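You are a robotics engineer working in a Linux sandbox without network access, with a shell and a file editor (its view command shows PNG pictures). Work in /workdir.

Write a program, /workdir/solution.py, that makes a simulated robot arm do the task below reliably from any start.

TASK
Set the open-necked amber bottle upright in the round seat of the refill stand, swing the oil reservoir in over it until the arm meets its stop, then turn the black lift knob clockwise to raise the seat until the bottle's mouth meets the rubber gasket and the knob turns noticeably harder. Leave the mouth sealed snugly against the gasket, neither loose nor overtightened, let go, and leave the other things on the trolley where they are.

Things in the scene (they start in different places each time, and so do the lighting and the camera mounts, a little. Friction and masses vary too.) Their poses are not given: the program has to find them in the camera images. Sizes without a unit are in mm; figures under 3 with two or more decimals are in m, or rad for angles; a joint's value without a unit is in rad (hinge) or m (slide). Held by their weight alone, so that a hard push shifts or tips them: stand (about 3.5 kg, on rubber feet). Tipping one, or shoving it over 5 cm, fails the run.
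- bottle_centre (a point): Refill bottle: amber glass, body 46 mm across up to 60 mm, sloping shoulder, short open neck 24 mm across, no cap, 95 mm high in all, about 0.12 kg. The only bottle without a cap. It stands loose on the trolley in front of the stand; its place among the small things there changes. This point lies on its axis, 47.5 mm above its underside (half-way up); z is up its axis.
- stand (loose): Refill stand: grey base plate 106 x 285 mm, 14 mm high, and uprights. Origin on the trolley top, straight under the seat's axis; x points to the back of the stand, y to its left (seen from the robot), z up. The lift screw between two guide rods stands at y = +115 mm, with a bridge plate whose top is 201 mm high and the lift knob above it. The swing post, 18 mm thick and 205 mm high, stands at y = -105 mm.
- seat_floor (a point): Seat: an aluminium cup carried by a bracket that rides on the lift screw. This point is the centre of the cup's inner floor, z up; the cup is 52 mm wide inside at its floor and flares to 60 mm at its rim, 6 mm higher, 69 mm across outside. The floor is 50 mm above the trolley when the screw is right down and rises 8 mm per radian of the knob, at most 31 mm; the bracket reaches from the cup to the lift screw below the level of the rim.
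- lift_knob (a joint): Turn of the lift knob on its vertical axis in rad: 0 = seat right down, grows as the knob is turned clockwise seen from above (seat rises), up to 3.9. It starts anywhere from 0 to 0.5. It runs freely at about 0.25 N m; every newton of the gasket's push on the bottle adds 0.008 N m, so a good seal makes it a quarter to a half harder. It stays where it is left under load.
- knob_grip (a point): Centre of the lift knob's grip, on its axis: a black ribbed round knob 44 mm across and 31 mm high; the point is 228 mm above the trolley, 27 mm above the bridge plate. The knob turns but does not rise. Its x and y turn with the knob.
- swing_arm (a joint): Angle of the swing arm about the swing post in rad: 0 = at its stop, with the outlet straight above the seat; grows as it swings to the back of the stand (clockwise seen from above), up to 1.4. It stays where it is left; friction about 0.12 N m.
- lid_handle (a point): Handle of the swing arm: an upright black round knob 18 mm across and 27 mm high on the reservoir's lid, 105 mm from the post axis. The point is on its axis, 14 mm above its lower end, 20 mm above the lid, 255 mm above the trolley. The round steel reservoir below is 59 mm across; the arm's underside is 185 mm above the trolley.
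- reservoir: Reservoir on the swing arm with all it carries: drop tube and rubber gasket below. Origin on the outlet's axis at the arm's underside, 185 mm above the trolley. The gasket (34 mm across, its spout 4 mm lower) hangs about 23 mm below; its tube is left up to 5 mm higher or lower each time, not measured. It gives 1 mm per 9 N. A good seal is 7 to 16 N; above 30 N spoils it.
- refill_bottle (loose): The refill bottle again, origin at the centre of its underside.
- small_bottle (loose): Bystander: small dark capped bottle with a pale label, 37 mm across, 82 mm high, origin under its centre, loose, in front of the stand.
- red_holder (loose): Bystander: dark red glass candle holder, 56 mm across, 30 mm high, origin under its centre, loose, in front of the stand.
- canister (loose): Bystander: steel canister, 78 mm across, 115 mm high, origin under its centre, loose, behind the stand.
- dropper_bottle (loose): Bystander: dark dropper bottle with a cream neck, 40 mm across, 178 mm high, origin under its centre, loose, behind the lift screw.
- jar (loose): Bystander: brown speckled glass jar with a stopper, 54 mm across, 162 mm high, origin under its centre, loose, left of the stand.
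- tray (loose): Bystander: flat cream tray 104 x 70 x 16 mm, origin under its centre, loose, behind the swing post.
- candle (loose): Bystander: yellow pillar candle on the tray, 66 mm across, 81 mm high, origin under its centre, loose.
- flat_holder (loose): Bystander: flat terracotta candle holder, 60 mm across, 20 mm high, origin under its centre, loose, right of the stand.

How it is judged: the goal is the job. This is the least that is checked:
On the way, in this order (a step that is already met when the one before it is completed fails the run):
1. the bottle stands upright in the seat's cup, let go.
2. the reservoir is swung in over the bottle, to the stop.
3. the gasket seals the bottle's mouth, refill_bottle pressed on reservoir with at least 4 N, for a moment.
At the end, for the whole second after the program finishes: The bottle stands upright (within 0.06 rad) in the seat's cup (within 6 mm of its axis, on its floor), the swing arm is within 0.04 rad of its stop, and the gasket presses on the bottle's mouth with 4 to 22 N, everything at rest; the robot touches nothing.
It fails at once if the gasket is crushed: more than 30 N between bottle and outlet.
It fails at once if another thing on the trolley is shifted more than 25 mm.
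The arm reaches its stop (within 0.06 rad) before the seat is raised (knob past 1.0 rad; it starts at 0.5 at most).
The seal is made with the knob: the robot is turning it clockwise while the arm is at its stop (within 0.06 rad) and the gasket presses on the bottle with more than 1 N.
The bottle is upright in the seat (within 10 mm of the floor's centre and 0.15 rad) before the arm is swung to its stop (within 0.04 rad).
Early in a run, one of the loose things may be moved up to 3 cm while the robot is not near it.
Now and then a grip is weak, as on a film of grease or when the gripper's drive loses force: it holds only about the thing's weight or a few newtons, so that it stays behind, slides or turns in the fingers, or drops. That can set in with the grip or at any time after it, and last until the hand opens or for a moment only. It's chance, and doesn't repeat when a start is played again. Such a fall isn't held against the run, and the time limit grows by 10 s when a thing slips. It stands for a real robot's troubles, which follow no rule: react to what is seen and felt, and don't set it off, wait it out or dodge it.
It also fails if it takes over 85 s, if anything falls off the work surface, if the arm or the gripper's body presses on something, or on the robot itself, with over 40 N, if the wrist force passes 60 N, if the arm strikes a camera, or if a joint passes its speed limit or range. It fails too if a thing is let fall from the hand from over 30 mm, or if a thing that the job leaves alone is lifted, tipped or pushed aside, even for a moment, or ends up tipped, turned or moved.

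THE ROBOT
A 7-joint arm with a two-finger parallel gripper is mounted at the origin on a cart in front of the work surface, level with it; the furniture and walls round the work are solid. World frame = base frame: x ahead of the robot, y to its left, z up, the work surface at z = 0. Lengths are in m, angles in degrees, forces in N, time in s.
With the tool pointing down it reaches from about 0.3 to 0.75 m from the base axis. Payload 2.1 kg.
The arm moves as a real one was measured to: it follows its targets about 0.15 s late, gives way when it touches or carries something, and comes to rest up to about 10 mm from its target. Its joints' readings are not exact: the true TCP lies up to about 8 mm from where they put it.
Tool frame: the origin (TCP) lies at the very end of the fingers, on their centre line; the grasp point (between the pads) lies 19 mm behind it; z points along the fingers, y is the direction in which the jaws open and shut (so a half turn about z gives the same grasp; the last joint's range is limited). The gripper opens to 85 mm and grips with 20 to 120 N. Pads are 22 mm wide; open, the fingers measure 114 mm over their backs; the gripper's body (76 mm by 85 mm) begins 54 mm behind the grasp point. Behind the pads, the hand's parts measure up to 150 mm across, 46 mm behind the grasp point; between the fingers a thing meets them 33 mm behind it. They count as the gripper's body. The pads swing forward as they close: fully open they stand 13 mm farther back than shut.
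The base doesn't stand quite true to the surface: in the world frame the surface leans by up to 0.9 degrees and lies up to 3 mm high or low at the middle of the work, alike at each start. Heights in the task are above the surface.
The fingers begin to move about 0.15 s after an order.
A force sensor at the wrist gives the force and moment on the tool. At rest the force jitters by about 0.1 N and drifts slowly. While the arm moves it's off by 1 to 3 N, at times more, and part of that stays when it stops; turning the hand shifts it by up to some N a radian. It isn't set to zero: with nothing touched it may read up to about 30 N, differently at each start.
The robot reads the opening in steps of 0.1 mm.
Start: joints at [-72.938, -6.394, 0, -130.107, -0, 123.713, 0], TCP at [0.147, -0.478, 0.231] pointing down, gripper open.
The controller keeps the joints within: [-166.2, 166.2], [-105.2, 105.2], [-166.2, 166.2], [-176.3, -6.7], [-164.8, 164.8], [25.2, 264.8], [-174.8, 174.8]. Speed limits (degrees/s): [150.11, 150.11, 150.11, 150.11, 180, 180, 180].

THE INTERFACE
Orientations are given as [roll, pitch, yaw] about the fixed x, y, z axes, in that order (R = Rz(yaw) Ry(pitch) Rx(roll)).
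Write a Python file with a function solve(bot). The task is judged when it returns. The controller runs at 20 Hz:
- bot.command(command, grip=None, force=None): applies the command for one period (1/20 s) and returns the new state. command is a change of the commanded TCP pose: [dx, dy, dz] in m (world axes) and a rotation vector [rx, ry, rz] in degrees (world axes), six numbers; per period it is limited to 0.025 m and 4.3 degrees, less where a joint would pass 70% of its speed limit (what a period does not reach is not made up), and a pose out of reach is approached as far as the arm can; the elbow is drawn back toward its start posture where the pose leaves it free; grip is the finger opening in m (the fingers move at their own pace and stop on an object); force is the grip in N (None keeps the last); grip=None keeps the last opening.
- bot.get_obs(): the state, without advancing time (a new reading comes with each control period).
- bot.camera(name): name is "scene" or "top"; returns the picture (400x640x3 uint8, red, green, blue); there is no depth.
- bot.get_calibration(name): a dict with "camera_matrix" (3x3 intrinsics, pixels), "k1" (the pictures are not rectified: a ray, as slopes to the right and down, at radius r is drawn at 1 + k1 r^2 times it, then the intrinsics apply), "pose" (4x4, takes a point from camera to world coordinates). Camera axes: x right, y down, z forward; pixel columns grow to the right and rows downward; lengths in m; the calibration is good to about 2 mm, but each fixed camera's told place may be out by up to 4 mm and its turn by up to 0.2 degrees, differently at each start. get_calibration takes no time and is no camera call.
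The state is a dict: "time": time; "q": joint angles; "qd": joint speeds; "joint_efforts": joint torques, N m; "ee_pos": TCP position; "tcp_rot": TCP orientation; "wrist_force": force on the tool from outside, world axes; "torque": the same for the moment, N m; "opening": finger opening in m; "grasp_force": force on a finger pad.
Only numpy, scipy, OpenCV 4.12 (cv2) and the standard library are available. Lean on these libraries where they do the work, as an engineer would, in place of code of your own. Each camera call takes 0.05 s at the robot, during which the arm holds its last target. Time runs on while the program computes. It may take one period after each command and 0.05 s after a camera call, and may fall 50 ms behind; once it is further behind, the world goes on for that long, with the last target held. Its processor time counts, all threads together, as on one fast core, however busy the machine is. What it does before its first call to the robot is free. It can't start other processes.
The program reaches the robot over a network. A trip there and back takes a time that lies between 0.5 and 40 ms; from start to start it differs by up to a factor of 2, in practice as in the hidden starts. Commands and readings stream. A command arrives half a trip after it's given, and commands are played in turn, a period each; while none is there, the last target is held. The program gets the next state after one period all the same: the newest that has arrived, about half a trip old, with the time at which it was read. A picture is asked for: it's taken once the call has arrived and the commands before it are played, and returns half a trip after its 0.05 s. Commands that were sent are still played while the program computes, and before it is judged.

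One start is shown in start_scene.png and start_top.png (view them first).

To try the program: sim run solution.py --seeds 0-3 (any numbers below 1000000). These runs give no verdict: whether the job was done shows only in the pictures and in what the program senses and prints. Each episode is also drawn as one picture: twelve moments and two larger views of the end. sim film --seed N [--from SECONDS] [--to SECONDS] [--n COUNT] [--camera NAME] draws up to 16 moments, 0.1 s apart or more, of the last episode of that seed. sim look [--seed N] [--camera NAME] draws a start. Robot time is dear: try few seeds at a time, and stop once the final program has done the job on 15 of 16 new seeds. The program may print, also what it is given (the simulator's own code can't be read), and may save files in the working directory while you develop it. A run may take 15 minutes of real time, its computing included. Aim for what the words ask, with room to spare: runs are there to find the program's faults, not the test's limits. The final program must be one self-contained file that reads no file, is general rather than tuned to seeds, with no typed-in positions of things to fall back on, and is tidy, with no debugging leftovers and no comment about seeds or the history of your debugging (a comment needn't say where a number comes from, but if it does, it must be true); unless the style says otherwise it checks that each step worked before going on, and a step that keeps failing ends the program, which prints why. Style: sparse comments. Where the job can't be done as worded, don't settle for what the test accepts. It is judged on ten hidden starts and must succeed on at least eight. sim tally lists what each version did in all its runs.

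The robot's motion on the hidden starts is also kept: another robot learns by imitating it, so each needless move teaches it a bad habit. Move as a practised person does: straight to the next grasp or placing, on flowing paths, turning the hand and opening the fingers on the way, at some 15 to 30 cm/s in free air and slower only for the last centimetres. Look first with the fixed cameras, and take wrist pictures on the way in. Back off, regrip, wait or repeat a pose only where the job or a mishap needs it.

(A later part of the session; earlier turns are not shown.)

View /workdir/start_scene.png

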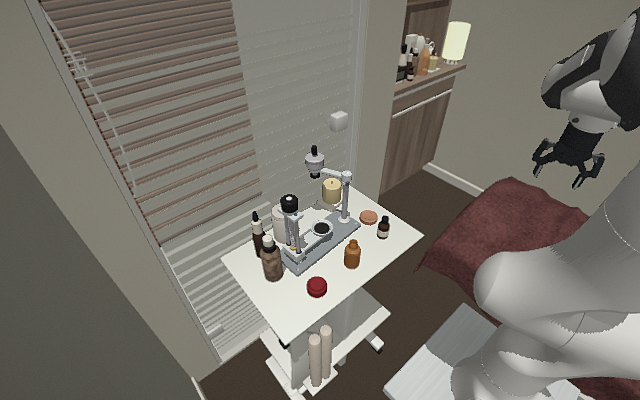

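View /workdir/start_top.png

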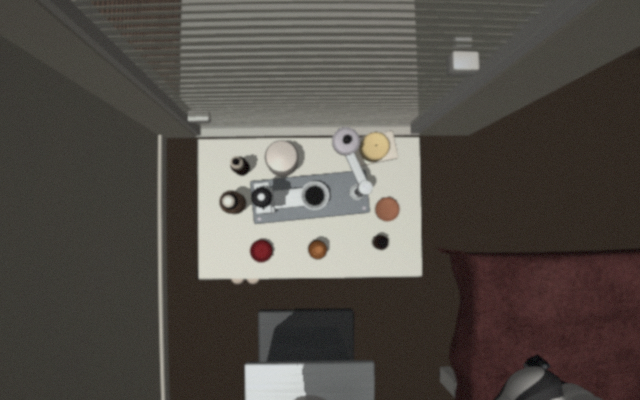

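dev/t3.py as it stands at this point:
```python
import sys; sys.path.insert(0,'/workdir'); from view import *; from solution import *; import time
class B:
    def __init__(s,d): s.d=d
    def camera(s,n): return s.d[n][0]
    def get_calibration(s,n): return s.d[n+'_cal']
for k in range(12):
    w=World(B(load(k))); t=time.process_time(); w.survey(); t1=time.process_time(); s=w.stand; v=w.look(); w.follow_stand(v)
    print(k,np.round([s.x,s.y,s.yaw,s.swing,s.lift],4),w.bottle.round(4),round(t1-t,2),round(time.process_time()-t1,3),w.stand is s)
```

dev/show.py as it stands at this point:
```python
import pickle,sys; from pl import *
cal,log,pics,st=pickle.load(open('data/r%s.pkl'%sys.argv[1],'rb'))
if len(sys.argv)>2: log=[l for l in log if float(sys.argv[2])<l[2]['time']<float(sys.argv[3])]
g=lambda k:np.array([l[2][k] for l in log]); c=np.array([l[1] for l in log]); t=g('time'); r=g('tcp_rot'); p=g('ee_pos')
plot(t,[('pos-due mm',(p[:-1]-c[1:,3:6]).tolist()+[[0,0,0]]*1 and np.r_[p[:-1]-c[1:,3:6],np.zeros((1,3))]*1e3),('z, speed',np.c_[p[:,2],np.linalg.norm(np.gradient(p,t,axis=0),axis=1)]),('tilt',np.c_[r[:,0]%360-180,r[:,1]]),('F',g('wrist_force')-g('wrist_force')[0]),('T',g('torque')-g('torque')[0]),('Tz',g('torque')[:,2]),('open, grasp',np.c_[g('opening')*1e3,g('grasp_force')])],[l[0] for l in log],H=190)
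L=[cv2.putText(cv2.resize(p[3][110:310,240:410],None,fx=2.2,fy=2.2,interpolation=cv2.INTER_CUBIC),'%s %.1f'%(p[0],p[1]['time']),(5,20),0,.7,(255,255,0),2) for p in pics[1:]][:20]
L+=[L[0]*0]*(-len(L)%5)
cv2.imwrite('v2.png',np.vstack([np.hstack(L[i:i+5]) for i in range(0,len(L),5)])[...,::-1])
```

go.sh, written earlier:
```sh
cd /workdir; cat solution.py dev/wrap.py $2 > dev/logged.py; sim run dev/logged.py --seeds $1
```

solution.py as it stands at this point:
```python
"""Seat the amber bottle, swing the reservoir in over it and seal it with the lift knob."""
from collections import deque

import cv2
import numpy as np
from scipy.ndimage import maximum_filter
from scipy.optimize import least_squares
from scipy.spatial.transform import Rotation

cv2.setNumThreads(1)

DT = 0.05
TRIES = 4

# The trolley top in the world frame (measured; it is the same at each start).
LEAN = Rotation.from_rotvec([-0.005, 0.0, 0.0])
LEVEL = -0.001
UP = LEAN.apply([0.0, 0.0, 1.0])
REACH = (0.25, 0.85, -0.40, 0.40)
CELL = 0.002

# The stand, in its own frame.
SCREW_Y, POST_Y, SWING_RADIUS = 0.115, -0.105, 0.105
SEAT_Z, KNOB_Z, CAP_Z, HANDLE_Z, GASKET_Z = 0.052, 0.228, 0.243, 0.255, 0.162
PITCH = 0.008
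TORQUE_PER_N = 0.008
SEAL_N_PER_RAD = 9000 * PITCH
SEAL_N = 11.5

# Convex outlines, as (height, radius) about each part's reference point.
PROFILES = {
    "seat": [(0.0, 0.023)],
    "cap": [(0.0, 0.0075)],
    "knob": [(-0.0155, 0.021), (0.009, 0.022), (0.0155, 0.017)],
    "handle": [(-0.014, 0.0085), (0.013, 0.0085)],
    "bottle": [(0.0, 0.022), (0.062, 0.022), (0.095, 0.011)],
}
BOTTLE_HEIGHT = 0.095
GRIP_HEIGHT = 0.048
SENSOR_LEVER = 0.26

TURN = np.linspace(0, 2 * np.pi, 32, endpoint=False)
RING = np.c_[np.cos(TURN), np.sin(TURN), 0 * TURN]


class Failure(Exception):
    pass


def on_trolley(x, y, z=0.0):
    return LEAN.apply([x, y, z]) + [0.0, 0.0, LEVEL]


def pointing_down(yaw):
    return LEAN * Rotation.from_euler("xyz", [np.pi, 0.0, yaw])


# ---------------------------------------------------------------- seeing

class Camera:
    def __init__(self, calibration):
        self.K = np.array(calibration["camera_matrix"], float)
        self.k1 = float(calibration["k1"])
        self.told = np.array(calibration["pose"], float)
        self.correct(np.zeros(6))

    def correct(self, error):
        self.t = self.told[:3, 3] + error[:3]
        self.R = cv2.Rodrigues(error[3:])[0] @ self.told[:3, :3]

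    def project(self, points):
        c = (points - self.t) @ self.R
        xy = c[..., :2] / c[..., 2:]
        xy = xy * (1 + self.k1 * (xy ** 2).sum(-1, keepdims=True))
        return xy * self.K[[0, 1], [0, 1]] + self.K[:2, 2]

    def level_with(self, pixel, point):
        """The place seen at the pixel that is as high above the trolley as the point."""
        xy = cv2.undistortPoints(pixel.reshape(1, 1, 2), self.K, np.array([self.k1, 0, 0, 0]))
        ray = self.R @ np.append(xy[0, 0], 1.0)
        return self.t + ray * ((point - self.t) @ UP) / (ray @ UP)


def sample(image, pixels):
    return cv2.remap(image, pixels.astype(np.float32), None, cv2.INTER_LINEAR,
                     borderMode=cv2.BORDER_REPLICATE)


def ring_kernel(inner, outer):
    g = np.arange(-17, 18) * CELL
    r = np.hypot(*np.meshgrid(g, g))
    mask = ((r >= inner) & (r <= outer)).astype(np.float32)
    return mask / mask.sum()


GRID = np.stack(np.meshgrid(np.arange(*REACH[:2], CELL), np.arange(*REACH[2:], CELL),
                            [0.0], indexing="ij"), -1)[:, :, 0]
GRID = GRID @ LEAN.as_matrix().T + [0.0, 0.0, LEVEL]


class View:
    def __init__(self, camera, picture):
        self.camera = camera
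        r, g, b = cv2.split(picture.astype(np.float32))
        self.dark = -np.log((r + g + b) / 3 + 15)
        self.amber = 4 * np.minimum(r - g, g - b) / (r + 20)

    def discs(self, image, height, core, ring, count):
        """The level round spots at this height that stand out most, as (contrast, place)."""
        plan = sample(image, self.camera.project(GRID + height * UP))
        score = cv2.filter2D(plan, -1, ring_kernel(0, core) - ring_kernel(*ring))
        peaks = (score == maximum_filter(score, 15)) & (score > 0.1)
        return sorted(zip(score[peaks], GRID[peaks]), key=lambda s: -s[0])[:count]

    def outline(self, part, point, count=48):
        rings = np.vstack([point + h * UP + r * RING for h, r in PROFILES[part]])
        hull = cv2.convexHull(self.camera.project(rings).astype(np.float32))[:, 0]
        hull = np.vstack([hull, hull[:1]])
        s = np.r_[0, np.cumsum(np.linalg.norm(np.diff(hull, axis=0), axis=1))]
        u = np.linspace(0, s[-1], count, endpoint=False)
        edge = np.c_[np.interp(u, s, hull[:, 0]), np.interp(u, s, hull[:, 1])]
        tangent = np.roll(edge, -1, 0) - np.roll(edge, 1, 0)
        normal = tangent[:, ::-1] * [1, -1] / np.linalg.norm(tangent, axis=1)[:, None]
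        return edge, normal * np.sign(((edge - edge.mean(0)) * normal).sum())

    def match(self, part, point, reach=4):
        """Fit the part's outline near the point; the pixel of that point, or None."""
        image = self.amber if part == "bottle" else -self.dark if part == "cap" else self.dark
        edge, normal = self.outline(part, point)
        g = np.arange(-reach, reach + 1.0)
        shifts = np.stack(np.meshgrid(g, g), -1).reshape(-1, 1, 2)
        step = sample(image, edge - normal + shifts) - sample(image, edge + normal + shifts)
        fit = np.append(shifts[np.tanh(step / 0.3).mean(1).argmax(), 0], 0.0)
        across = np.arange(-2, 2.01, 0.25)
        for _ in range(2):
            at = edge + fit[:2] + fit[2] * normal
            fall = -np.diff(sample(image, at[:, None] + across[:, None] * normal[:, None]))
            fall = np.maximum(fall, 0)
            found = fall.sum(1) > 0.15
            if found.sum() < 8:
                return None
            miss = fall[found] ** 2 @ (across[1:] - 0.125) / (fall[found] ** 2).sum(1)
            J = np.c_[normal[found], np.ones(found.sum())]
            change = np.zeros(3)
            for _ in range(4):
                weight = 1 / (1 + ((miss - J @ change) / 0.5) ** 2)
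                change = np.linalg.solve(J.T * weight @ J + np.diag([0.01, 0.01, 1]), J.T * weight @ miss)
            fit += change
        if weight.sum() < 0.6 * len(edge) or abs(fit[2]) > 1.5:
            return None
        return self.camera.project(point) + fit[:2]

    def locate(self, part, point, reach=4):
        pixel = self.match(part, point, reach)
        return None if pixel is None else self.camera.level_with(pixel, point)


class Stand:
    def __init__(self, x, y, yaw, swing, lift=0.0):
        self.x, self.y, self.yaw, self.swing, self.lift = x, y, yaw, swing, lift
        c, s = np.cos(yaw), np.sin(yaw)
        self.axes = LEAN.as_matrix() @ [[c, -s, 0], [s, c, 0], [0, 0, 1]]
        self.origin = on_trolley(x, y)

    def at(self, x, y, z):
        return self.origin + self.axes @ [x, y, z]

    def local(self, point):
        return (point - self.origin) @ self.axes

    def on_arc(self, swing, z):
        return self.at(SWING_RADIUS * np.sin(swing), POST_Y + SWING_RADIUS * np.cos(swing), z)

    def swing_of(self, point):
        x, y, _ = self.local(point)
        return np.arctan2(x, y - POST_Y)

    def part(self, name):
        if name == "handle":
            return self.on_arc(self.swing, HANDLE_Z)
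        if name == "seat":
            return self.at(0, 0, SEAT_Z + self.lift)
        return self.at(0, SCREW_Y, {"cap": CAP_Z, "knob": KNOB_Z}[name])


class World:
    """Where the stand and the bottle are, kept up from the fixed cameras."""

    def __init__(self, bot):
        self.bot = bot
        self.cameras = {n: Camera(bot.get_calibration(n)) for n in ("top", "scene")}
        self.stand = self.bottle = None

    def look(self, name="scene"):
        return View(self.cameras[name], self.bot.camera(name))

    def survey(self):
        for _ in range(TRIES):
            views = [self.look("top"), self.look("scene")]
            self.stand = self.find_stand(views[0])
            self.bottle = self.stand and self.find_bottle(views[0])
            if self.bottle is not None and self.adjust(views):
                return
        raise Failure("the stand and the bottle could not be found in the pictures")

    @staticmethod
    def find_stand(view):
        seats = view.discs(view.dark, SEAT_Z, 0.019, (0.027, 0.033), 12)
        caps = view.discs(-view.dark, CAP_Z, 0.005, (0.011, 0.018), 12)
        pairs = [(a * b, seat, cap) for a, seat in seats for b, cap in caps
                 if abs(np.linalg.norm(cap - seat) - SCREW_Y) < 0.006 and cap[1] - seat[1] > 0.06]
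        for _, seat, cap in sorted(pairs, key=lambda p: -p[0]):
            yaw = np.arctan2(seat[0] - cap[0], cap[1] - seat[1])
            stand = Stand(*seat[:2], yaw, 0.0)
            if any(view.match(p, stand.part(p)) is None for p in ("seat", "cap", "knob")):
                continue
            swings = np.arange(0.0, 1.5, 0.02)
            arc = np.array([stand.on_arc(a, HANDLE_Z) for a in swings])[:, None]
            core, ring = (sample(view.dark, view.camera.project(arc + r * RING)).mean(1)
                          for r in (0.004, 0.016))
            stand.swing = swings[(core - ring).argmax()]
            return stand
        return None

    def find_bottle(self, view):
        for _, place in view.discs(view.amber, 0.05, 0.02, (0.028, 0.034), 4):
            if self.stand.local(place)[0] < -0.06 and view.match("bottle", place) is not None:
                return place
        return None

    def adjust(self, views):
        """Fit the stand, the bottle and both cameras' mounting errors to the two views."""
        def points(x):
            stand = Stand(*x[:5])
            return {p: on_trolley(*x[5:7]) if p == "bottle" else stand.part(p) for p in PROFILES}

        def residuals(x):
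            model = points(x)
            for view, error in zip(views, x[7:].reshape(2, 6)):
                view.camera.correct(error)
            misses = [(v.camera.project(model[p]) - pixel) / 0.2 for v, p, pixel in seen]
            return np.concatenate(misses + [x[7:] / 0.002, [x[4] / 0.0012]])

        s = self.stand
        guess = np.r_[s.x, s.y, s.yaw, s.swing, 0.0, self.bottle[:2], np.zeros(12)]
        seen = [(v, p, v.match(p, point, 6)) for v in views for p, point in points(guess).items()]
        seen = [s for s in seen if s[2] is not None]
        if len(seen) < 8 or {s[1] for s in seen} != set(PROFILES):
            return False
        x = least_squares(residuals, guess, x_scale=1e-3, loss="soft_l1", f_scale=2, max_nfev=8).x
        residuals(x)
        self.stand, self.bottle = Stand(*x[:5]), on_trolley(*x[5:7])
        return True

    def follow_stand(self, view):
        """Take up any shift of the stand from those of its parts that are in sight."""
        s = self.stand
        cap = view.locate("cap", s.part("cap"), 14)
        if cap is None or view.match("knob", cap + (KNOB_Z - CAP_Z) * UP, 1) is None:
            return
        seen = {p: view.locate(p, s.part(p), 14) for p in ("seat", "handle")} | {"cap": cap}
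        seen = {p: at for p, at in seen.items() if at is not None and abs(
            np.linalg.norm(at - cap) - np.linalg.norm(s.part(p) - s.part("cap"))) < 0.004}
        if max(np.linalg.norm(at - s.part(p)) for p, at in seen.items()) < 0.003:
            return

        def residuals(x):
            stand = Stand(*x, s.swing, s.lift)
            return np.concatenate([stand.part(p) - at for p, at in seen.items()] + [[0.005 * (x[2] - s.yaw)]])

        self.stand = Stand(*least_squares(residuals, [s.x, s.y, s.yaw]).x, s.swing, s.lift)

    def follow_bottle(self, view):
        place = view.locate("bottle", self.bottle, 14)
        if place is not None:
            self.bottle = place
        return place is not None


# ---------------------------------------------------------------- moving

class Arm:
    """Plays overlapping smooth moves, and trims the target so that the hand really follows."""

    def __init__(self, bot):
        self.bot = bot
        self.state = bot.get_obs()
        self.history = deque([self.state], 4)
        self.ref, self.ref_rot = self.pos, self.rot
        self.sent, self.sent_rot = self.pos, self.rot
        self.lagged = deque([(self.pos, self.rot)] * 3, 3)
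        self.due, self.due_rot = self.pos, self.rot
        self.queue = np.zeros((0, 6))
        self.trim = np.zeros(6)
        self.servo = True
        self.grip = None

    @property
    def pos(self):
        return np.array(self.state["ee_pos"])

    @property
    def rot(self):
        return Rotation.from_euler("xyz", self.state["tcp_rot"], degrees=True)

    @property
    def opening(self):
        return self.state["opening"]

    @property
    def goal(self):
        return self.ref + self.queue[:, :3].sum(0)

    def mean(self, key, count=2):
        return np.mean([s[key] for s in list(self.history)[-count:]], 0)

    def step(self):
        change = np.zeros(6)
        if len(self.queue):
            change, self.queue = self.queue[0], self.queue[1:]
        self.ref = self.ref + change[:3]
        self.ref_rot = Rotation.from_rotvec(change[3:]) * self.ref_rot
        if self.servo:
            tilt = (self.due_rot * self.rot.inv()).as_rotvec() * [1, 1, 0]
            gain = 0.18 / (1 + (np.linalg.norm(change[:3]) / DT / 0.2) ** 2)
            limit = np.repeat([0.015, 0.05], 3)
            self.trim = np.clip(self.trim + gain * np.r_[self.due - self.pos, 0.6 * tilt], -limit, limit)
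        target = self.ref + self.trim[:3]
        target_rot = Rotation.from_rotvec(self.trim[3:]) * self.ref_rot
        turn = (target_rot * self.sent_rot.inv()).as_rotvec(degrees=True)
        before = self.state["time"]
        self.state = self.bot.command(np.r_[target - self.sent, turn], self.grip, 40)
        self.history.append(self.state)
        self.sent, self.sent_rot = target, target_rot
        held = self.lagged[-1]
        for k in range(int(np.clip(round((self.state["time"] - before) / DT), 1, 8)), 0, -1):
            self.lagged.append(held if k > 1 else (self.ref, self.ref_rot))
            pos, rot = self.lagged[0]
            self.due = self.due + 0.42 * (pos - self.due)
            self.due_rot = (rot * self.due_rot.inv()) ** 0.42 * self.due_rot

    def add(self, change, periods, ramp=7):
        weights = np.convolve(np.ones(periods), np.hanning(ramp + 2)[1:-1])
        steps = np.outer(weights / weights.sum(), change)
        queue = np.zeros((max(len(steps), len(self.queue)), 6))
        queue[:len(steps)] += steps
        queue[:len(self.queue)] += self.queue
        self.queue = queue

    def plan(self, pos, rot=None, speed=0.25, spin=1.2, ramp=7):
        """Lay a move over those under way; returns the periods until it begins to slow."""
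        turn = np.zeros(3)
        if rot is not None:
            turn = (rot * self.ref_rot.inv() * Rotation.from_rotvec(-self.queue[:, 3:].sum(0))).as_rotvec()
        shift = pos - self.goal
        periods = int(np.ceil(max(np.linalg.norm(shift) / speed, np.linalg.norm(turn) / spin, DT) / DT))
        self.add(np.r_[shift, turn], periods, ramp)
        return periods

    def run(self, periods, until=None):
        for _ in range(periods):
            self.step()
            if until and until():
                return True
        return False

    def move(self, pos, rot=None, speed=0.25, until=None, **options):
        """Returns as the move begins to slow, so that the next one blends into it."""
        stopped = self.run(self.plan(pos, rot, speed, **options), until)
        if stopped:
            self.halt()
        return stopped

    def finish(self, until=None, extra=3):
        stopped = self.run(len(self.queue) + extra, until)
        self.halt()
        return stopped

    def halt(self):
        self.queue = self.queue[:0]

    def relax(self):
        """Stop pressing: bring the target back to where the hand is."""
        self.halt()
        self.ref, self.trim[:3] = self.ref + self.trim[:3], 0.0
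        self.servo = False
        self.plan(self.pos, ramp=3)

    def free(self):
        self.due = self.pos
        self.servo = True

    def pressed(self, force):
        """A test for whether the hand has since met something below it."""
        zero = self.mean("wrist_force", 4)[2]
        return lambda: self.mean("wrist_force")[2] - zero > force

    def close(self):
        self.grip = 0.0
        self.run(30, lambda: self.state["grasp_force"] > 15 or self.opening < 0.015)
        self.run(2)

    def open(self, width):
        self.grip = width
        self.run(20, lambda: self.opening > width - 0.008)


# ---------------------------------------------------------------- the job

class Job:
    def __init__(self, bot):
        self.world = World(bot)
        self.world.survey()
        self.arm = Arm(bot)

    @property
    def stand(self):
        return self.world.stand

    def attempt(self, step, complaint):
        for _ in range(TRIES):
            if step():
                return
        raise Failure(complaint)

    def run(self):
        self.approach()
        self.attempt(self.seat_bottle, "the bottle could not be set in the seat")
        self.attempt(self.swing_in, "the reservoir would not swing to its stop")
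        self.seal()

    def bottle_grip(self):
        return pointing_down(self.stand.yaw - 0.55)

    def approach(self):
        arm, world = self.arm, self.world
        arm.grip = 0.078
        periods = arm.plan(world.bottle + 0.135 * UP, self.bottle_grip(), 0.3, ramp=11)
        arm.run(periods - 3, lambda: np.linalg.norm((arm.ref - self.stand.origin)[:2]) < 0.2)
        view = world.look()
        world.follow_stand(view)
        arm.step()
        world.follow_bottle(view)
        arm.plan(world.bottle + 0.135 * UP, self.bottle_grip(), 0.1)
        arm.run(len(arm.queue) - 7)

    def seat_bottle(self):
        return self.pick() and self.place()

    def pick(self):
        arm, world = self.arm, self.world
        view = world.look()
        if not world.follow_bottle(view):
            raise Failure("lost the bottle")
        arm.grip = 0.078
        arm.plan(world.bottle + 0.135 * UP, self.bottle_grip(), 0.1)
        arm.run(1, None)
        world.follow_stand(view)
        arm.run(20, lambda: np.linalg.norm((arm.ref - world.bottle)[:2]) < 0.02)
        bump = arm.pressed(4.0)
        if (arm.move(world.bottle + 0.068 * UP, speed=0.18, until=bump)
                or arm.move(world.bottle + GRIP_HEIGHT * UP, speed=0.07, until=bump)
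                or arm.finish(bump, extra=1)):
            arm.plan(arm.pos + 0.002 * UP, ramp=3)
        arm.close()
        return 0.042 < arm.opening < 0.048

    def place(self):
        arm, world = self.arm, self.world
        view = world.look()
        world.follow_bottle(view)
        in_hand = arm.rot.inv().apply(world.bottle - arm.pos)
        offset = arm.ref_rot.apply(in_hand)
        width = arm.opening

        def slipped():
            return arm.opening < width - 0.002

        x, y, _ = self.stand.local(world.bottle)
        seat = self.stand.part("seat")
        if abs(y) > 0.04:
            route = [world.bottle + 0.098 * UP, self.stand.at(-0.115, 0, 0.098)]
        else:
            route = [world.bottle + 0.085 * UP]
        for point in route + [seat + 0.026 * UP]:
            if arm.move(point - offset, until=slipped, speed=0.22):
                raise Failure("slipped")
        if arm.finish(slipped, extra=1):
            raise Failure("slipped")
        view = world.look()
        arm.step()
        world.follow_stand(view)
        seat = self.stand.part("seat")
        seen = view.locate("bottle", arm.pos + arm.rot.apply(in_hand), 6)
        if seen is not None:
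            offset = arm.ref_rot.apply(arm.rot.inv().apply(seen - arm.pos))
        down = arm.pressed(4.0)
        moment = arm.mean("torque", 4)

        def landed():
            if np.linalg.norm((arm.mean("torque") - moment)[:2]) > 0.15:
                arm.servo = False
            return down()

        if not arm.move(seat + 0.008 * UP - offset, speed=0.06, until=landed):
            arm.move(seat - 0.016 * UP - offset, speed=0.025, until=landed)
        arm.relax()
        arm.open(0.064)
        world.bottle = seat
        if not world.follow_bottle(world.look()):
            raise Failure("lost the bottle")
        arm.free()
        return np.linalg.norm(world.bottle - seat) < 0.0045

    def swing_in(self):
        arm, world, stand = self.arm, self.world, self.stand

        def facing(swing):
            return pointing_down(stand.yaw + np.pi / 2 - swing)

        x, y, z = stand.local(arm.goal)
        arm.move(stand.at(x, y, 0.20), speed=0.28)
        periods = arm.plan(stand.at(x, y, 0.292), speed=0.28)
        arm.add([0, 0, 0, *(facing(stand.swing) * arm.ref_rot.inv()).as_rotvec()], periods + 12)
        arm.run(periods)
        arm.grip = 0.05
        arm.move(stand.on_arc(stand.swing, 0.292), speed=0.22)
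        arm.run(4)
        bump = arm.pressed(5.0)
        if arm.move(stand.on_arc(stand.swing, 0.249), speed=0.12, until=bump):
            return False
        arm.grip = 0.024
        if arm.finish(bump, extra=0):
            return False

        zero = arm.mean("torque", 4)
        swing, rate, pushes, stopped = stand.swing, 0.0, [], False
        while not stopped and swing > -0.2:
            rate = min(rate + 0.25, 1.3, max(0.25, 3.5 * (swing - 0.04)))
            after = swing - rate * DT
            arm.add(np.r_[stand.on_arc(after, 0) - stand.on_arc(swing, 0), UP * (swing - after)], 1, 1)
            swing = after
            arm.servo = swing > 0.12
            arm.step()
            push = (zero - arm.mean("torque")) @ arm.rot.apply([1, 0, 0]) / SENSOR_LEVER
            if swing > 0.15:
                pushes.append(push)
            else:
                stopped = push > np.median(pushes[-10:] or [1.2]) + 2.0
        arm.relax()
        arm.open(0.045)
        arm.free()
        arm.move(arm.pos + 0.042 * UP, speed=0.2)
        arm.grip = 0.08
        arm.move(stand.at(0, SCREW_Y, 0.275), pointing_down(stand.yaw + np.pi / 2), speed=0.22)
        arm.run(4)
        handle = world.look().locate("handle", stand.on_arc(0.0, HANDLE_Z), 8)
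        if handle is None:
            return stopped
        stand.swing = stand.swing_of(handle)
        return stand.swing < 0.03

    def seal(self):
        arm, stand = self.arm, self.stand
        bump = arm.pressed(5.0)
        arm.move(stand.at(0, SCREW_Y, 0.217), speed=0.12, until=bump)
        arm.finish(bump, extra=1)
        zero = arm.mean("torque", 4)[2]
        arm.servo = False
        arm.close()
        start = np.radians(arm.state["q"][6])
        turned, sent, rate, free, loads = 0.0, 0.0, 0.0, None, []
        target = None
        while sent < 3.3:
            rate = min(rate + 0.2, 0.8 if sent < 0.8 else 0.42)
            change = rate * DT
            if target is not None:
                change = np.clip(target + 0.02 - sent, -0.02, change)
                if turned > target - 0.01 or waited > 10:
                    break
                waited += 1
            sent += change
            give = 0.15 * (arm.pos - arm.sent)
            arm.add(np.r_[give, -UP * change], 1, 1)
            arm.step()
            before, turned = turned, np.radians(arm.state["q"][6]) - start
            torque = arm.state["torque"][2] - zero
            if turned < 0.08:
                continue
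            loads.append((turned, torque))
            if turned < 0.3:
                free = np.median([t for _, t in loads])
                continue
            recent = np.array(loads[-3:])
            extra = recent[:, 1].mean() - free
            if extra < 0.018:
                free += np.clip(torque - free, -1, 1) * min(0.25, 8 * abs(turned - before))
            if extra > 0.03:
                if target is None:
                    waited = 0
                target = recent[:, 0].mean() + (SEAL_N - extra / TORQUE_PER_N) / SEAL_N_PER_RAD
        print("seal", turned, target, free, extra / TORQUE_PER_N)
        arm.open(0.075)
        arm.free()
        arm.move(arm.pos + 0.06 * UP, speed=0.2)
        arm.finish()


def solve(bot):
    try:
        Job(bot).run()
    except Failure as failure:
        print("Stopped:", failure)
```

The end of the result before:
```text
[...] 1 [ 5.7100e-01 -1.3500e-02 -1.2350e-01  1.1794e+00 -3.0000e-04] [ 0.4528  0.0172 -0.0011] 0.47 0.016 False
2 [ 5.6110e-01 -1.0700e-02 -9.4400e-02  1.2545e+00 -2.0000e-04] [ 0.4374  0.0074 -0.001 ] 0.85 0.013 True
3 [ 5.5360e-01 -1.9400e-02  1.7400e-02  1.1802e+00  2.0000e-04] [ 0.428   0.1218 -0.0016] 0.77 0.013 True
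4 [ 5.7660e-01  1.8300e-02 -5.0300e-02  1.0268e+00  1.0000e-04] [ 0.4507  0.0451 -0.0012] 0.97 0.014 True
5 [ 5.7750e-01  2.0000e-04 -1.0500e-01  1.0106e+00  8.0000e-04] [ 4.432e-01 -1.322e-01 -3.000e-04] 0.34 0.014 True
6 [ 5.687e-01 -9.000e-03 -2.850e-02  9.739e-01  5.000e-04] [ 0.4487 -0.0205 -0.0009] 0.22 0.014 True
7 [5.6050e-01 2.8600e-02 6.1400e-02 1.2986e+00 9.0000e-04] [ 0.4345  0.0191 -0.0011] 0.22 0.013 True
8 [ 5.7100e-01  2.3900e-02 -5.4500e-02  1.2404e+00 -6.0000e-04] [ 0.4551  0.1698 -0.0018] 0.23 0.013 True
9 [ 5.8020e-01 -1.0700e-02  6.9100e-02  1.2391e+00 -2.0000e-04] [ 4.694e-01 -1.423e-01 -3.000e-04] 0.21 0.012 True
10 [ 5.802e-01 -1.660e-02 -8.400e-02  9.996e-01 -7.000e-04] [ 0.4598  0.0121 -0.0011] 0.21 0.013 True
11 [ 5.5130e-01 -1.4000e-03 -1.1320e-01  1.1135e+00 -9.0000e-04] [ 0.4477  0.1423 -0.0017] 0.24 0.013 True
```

```bash
cd /workdir; sed -i 's/x = least_squares(residuals, guess, x_scale=1e-3, loss="soft_l1", f_scale=2, max_nfev=8).x/x = least_squares(residuals, guess, x_scale=1e-3, ftol=1e-2).x/; s/^        residuals(x)$/        if np.abs(residuals(x)).max() > 5:\n            return False/' solution.py
cat >> dev/t3.py <<'E'
    print('   ',[((v.locate(p,s.part(p),14)-s.part(p))[:2]*1e3).round(1) for p in('cap','knob','seat','handle')],((v.locate('bottle',w.bottle,14)-w.bottle)*1e3)[:2].round(1))
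E
OMP_NUM_THREADS=1 python3 dev/t3.py; bash dev/go.sh 1-2
```

```text
0 [5.6570e-01 2.8500e-02 1.0790e-01 1.0377e+00 2.0000e-04] [ 4.580e-01 -1.266e-01 -4.000e-04] 0.32 0.014 True
    [array([-0.3,  0.2]), array([-0.2, -0.2]), array([0.2, 0.1]), array([-0. , -0.6])] [0.6 0.4]
1 [ 5.7010e-01 -1.5800e-02 -1.2070e-01  1.1593e+00 -7.0000e-04] [ 0.4518  0.0152 -0.0011] 0.29 0.013 True
    [array([ 0.5, -0.1]), array([ 0. , -0.2]), array([-0.4,  0. ]), array([-0.7,  0.6])] [0.1 0. ]
2 [ 5.5980e-01 -1.1100e-02 -9.8000e-02  1.2435e+00 -2.0000e-04] [ 0.4364  0.0072 -0.001 ] 0.19 0.013 True
    [array([-0.1, -0. ]), array([-0.4, -0.1]), array([0. , 0.2]), array([0. , 0.3])] [ 0.4 -0.2]
3 [ 5.5550e-01 -1.6900e-02  2.1300e-02  1.1903e+00  2.0000e-04] [ 0.4298  0.1243 -0.0016] 0.2 0.013 True
    [array([-0.4,  0.7]), array([-0.,  0.]), array([-0. , -0.2]), array([ 0.3, -0.5])] [ 0.1 -0.5]
4 [ 5.7660e-01  1.8300e-02 -5.0200e-02  1.0268e+00  1.0000e-04] [ 0.4507  0.0451 -0.0012] 0.2 0.013 True
    [array([-0.4,  0.4]), array([0.1, 0. ]), array([0.1, 0. ]), array([0.1, 0. ])] [-0.1 -0.6]
5 [ 5.7750e-01  2.0000e-04 -1.0500e-01  1.0105e+00  8.0000e-04] [ 4.432e-01 -1.322e-01 -3.000e-04] 0.2 0.013 True
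    [array([0.2, 0.1]), array([-0.2,  0.2]), array([ 0.2, -0.3]), array([-0.7,  0.5])] [ 0.2 -0.5]
6 [ 5.687e-01 -9.000e-03 -2.840e-02  9.740e-01  5.000e-04] [ 0.4487 -0.0206 -0.0009] 0.2 0.017 True
    [array([0.1, 0.2]), array([-0.3,  0.4]), array([ 0. , -0.3]), array([ 0.2, -0.5])] [ 0.1 -0.1]
7 [5.6210e-01 2.8800e-02 6.7700e-02 1.2988e+00 7.0000e-04] [ 0.4361  0.0191 -0.0011] 0.19 0.013 True
    [array([0.2, 0.1]), array([-0.6,  0.2]), array([ 0.3, -0.1]), array([ 0.3, -0.1])] [-0.1 -0.4]
8 [ 5.6840e-01  2.3800e-02 -6.5600e-02  1.2441e+00 -1.0000e-04] [ 0.4531  0.1696 -0.0018] 0.21 0.017 True
    [array([ 0.3, -0. ]), array([-0.1,  0.5]), array([-0. ,  0.2]), array([-0.8, -0.1])] [ 0.2 -0.3]
9 [ 5.773e-01 -1.080e-02  6.500e-02  1.225e+00 -2.000e-04] [ 4.664e-01 -1.422e-01 -3.000e-04] 0.22 0.013 True
    [array([-0.3,  0.1]), array([-0.6,  0.1]), array([0. , 0.2]), array([ 1.2, -1.3])] [0.3 0.7]
10 [ 5.799e-01 -1.670e-02 -8.540e-02  9.995e-01 -7.000e-04] [ 0.4596  0.0121 -0.0011] 0.2 0.012 True
    [array([ 0.6, -0.2]), array([-0.1,  0.2]), array([-0. ,  0.5]), array([-0.4, -0.1])] [-0.1 -0.2]
11 [ 5.5130e-01 -1.4000e-03 -1.1320e-01  1.1134e+00 -9.0000e-04] [ 0.4477  0.1423 -0.0017] 0.19 0.013 True
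    [array([-0. ,  0.3]), array([0. , 0.2]), array([-0.5,  0.2]), array([ 0. , -0.1])] [ 0.2 -0.6]
seed 1: ran (22.07 s, 0.48 s of it while the program computed)
  peaks (forces smoothed over 0.04 s; joint_speed as a share of its limit): {'wrist_N': 10.05, 'joint_speed': 0.41}
  printed:
    seal 2.371306038141572 2.372222492170063 0.2597830689817626 10.292348391358932
    id 14137 1.9 bottle [0.6 0.5]; 2.4 bottle [-0. -0.]; 4.2 bottle [-2.2  0.5]; 6.3 bottle [-2.3 -9.3]; 7.9 bottle [1.1 2.5]; 13.0 handle [-12.    9.4]
seed 2: ran (21.26 s, 0.5 s of it while the program computed)
  peaks (forces smoothed over 0.04 s; joint_speed as a share of its limit): {'wrist_N': 8.81, 'joint_speed': 0.38}
  printed:
    seal 1.9679790720444466 1.9723281356180349 0.3485265748977354 10.883009534952311
    id 20895 2.4 bottle [ 0.3 -0.1]; 2.8 bottle [ 0.  -0.1]; 4.5 bottle [ 0.3 -0.2]; 6.0 bottle [-3.9 -1.1]; 7.6 bottle [3.8 2.1]
seed 1 drawn, picture: /workdir/pics/film_15_1.png
seed 2 drawn, picture: /workdir/pics/film_15_2.png
2 run
```

```bash
cd /workdir; python3 dev/show.py 14137
```

View /workdir/v.png

View /workdir/v2.png

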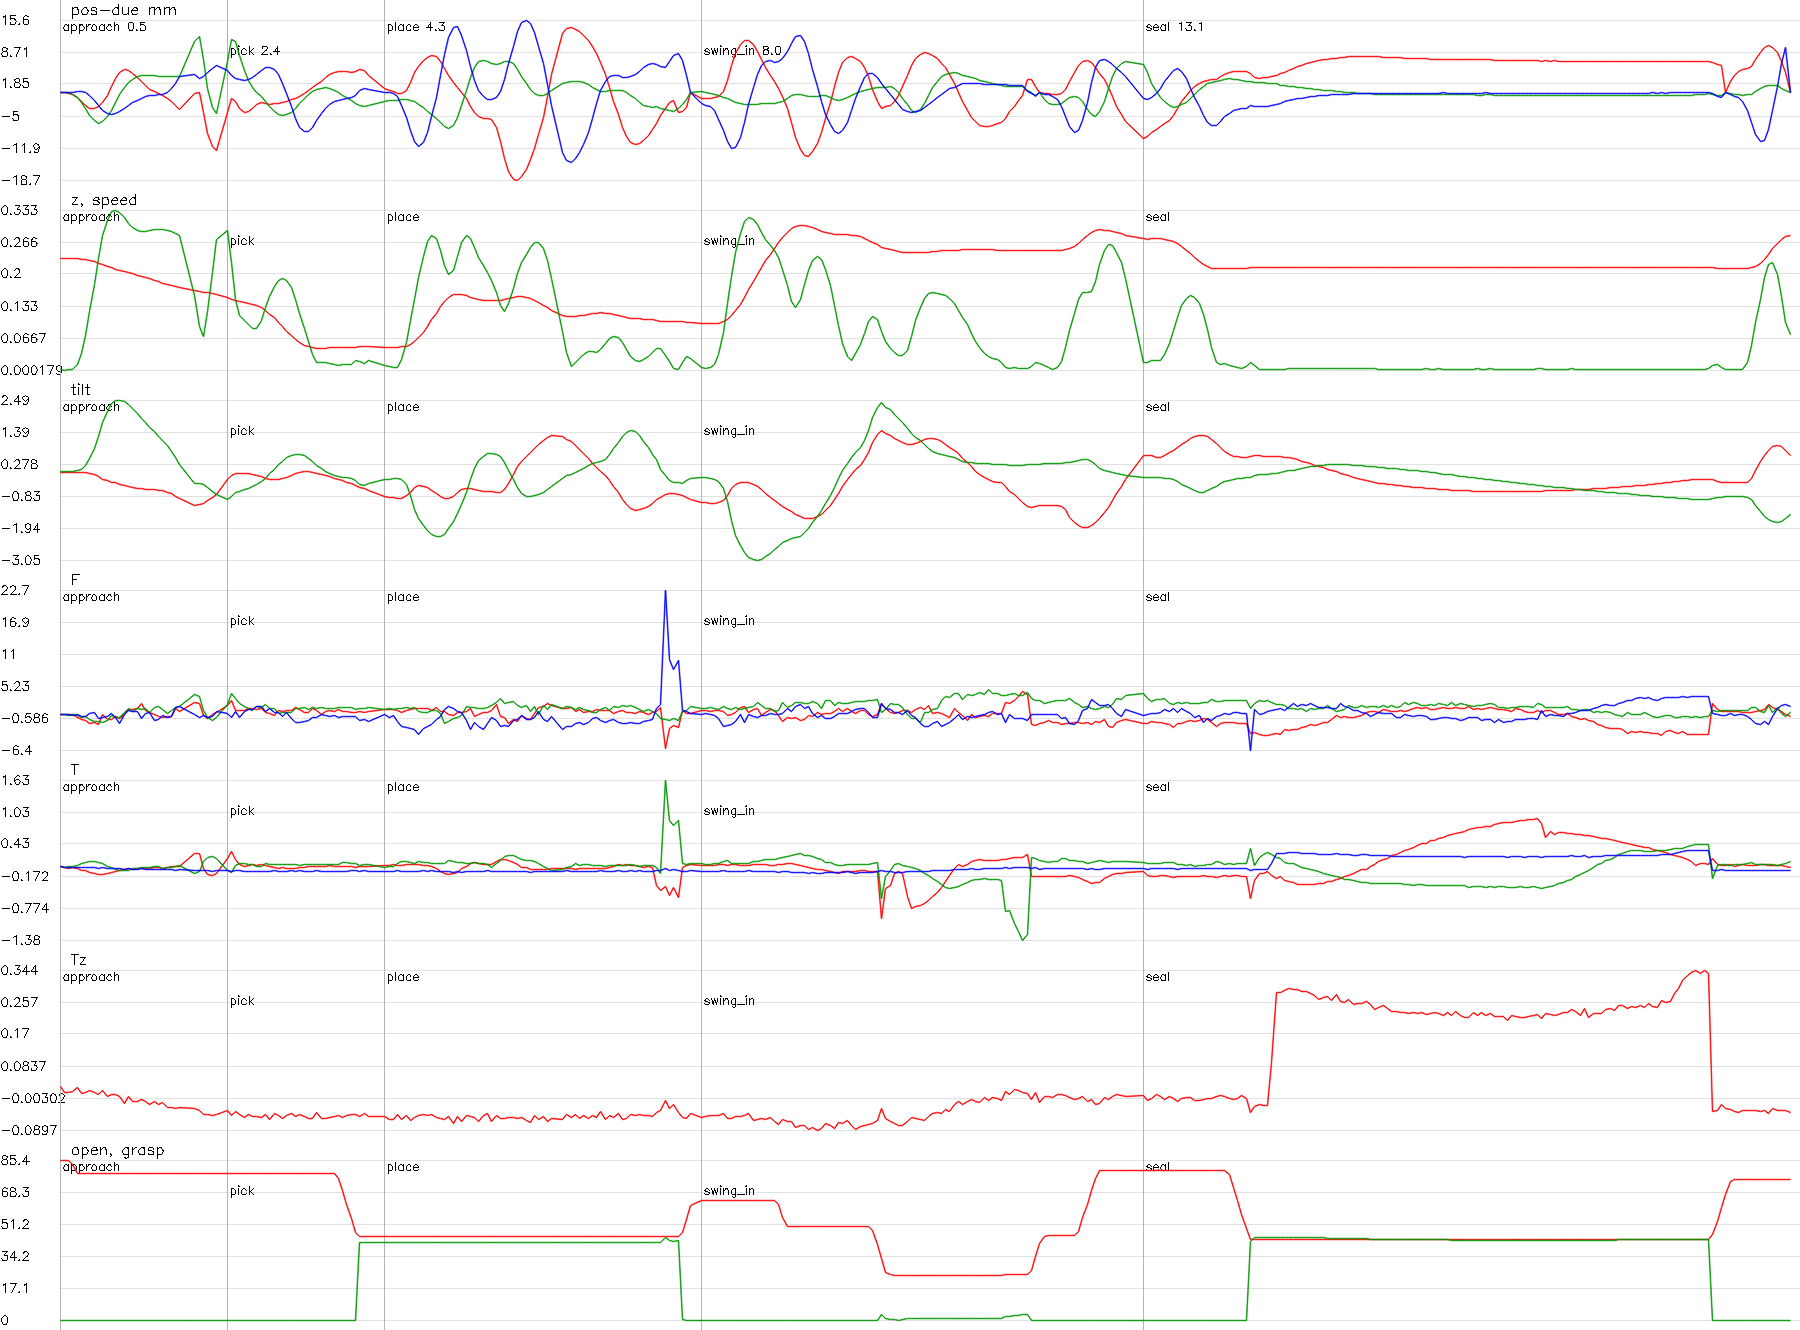

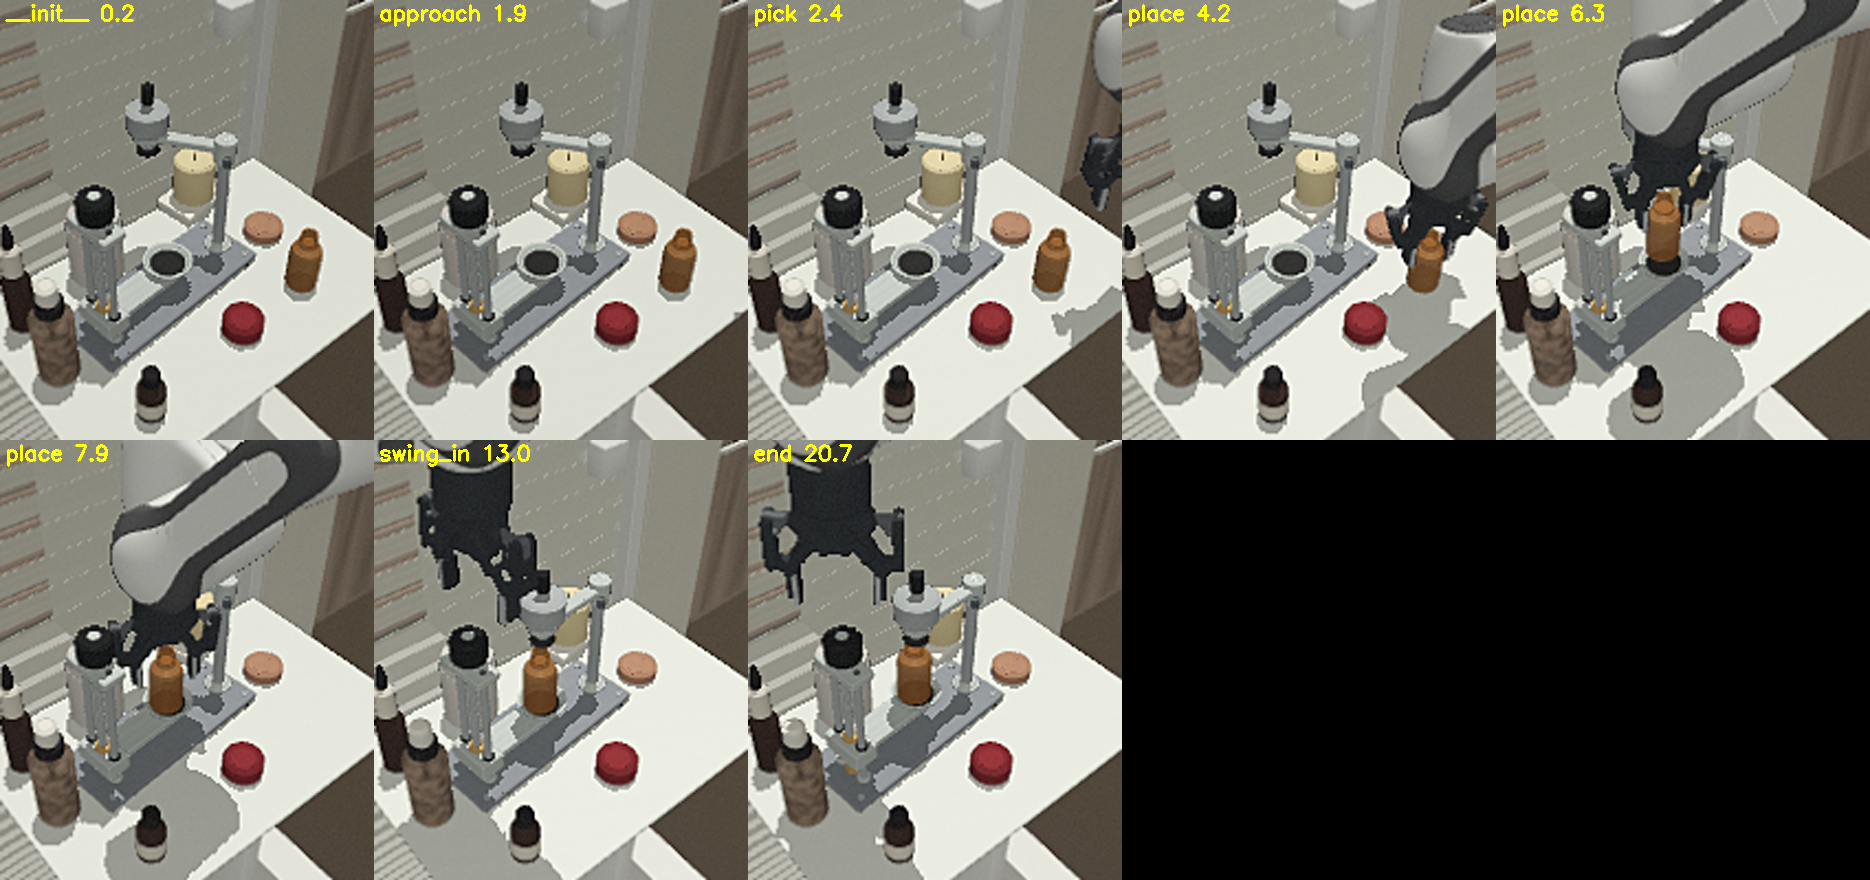

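```bash
cd /workdir; cat > dev/ident.py <<'E'
import pickle,glob,numpy as np
from scipy.spatial.transform import Rotation as R
from scipy.optimize import least_squares
np.set_printoptions(suppress=True,precision=3,linewidth=170)
DH=[(0,.333,0),(0,0,-1),(0,.316,1),(.0825,0,1),(-.0825,.384,-1),(0,0,1),(.088,0,1)]
def fk(q):
    T=np.eye(4);F=[]
    for (a,d,s),t in zip(DH,q):
        c,sa=1-abs(s),s; ct,st=np.cos(t),np.sin(t)
        T=T@np.array([[ct,-st,0,a],[st*c,ct*c,-sa,-d*sa],[st*sa,ct*sa,c,d*c],[0,0,0,1]]);F.append(T)
    return np.array(F)
def jac(q,p):
    F=fk(q); z=F[:,:3,2]; return np.vstack([np.cross(z,p-F[:,:3,3]).T,z.T])
runs=[]
cal,log,*_=pickle.load(open('data/e.pkl','rb'))
o=log[0][2]; F=fk(np.radians(o['q']))[-1]; print(np.linalg.inv(F)@np.r_[o['ee_pos'],1], (R.from_matrix(F[:3,:3]).inv()*R.from_euler('xyz',o['tcp_rot'],degrees=True)).as_rotvec(degrees=True))
runs.append(([l[2] for l in log],np.array([l[1][:3] for l in log]),R.from_euler('xyz',[[180,0,l[1][3]] for l in log],degrees=True),np.array([l[0] not in('lower','open','swing','turn','closek','openk','uph','close') for l in log])))
for f in glob.glob('data/r*.pkl'):
    cal,log,pics,_=pickle.load(open(f,'rb')); c=np.array([l[1] for l in log]); r=R.from_euler('xyz',pics[1][1]['tcp_rot'],degrees=True);L=[]
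    for v in c[:,15:18]: r=R.from_rotvec(v,degrees=True)*r; L.append(r)
    runs.append(([l[2] for l in log],c[:,:3]+c[:,6:9],R.concatenate(L),np.array([l[2]['grasp_force']<.1 or l[0]=='place' and l[2]['ee_pos'][2]>.112 for l in log])))
D=[]
for O,p,r,ok in runs:
    t=np.array([o['time'] for o in O]); q=np.radians([o['q'] for o in O]); qd=np.radians([o['qd'] for o in O]); x=np.array([o['ee_pos'] for o in O])
    rr=R.from_euler('xyz',[o['tcp_rot'] for o in O],degrees=True)
    e=np.c_[p-x,(r*rr.inv()).as_rotvec()]; J=np.array([jac(a,b) for a,b in zip(q,x)])
    qdd=np.gradient(qd,t,axis=0); dt=np.diff(t,prepend=t[0]-.05); g=np.convolve(dt>.07,np.ones(5),'same')==0
    Jf=np.array([jac(a,fk(a)[-1][:3,3]+.107*fk(a)[-1][:3,2]) for a in q])
    m=ok&g; D.append((e[m],J[m],Jf[m],qd[m],qdd[m],q[m]))
e,J,Jf,qd,qdd,q=[np.concatenate(a) for a in zip(*D)]
mv=np.abs(qd).max(1)>.03; e,J,Jf,qd,qdd,q=[a[mv] for a in (e,J,Jf,qd,qdd,q)]
W=np.r_[[1e3]*3,[57.3*3]*3]; print(len(e),(e*W).std(0))
Kq=np.diag([40,30,50,25,35,25,10.])
v=np.einsum('nij,nj->ni',J,qd); acc=np.einsum('nij,nj->ni',J,qdd)
for name,JJ,kx in (('joint',J,0),('tcp400',J,400),('fl400',Jf,400),('fl750',Jf,750),('tcp750',J,750)):
    Kx=np.diag([kx]*3+[15*(kx>0)]*3); C=J@np.linalg.inv(JJ.transpose(0,2,1)@Kx@JJ+Kq)
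    X=np.concatenate([C*np.tanh(qd/.01)[:,None],C*qd[:,None],C*qdd[:,None],v[...,None],acc[...,None],C],2)*W[:,None]
    A=X.reshape(-1,X.shape[2]); b=(e*W).ravel(); c=np.linalg.lstsq(A,b)[0]
    print(name,(b-A@c).reshape(-1,6).std(0)); print('  f',c[:7],'\n  d',c[7:14],'\n  m',c[14:21],c[21:23],'\n  g',c[23:])
E
python3 dev/ident.py
```

```text
[ 0.   -0.    0.28  1.  ] [ 0.  0. -0.]
633 [13.933 16.309 16.805  2.948  4.166 11.692]
joint [4.359 2.683 3.97  2.261 2.564 1.754]
  f [-0.002  0.054  0.088 -0.012  0.42   0.165  0.087] 
  d [-0.576  0.527 -0.274  0.558 -0.972  1.471  0.437] 
  m [ 0.002  0.164 -0.082  0.061 -0.232  0.22   0.024] [0.156 0.012] 
  g [-0.157 -0.086  0.308 -0.052  0.15   0.121 -0.05 ]
tcp400 [3.196 2.461 2.954 1.817 1.561 2.12 ]
  f [-0.662  1.327  1.37   0.385  0.965  0.976  0.172] 
  d [4.21  2.733 2.318 4.191 2.05  2.055 2.276] 
  m [ 0.171  0.645 -0.518  0.222 -0.368  0.114  0.023] [0.108 0.013] 
  g [ 1.778 -0.663 -0.002  0.243  0.406  0.349 -0.154]
fl400 [2.892 2.154 2.856 1.525 1.683 2.162]
  f [-0.085  1.443  1.166  0.598  0.818  0.777  0.16 ] 
  d [4.611 3.104 2.831 3.322 1.17  1.186 2.276] 
  m [ 0.204  0.769 -0.107  0.145 -0.282  0.083  0.05 ] [0.109 0.013] 
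  g [ 0.555 -0.654  0.707  0.051  0.152  0.219 -0.138]
fl750 [2.867 2.117 2.879 1.451 1.506 1.971]
  f [0.493 2.22  1.906 0.884 0.807 0.677 0.193] 
  d [ 6.528  3.121 -0.039  4.423  0.863  1.13   2.021] 
  m [ 0.36   1.176 -0.152  0.202 -0.239  0.056  0.062] [0.12  0.012] 
  g [ 0.077 -0.937  1.224  0.071  0.141  0.259 -0.119]
tcp750 [3.351 2.49  3.01  1.905 1.783 1.845]
  f [-0.674  1.899  1.956  0.369  0.943  0.997  0.216] 
  d [ 4.012  2.198 -2.044  3.508  1.6    2.14   1.895] 
  m [ 0.136  0.946 -0.765  0.215 -0.313  0.14   0.036] [0.126 0.013] 
  g [ 1.959 -0.915  0.328  0.516  0.497  0.483 -0.133]
```

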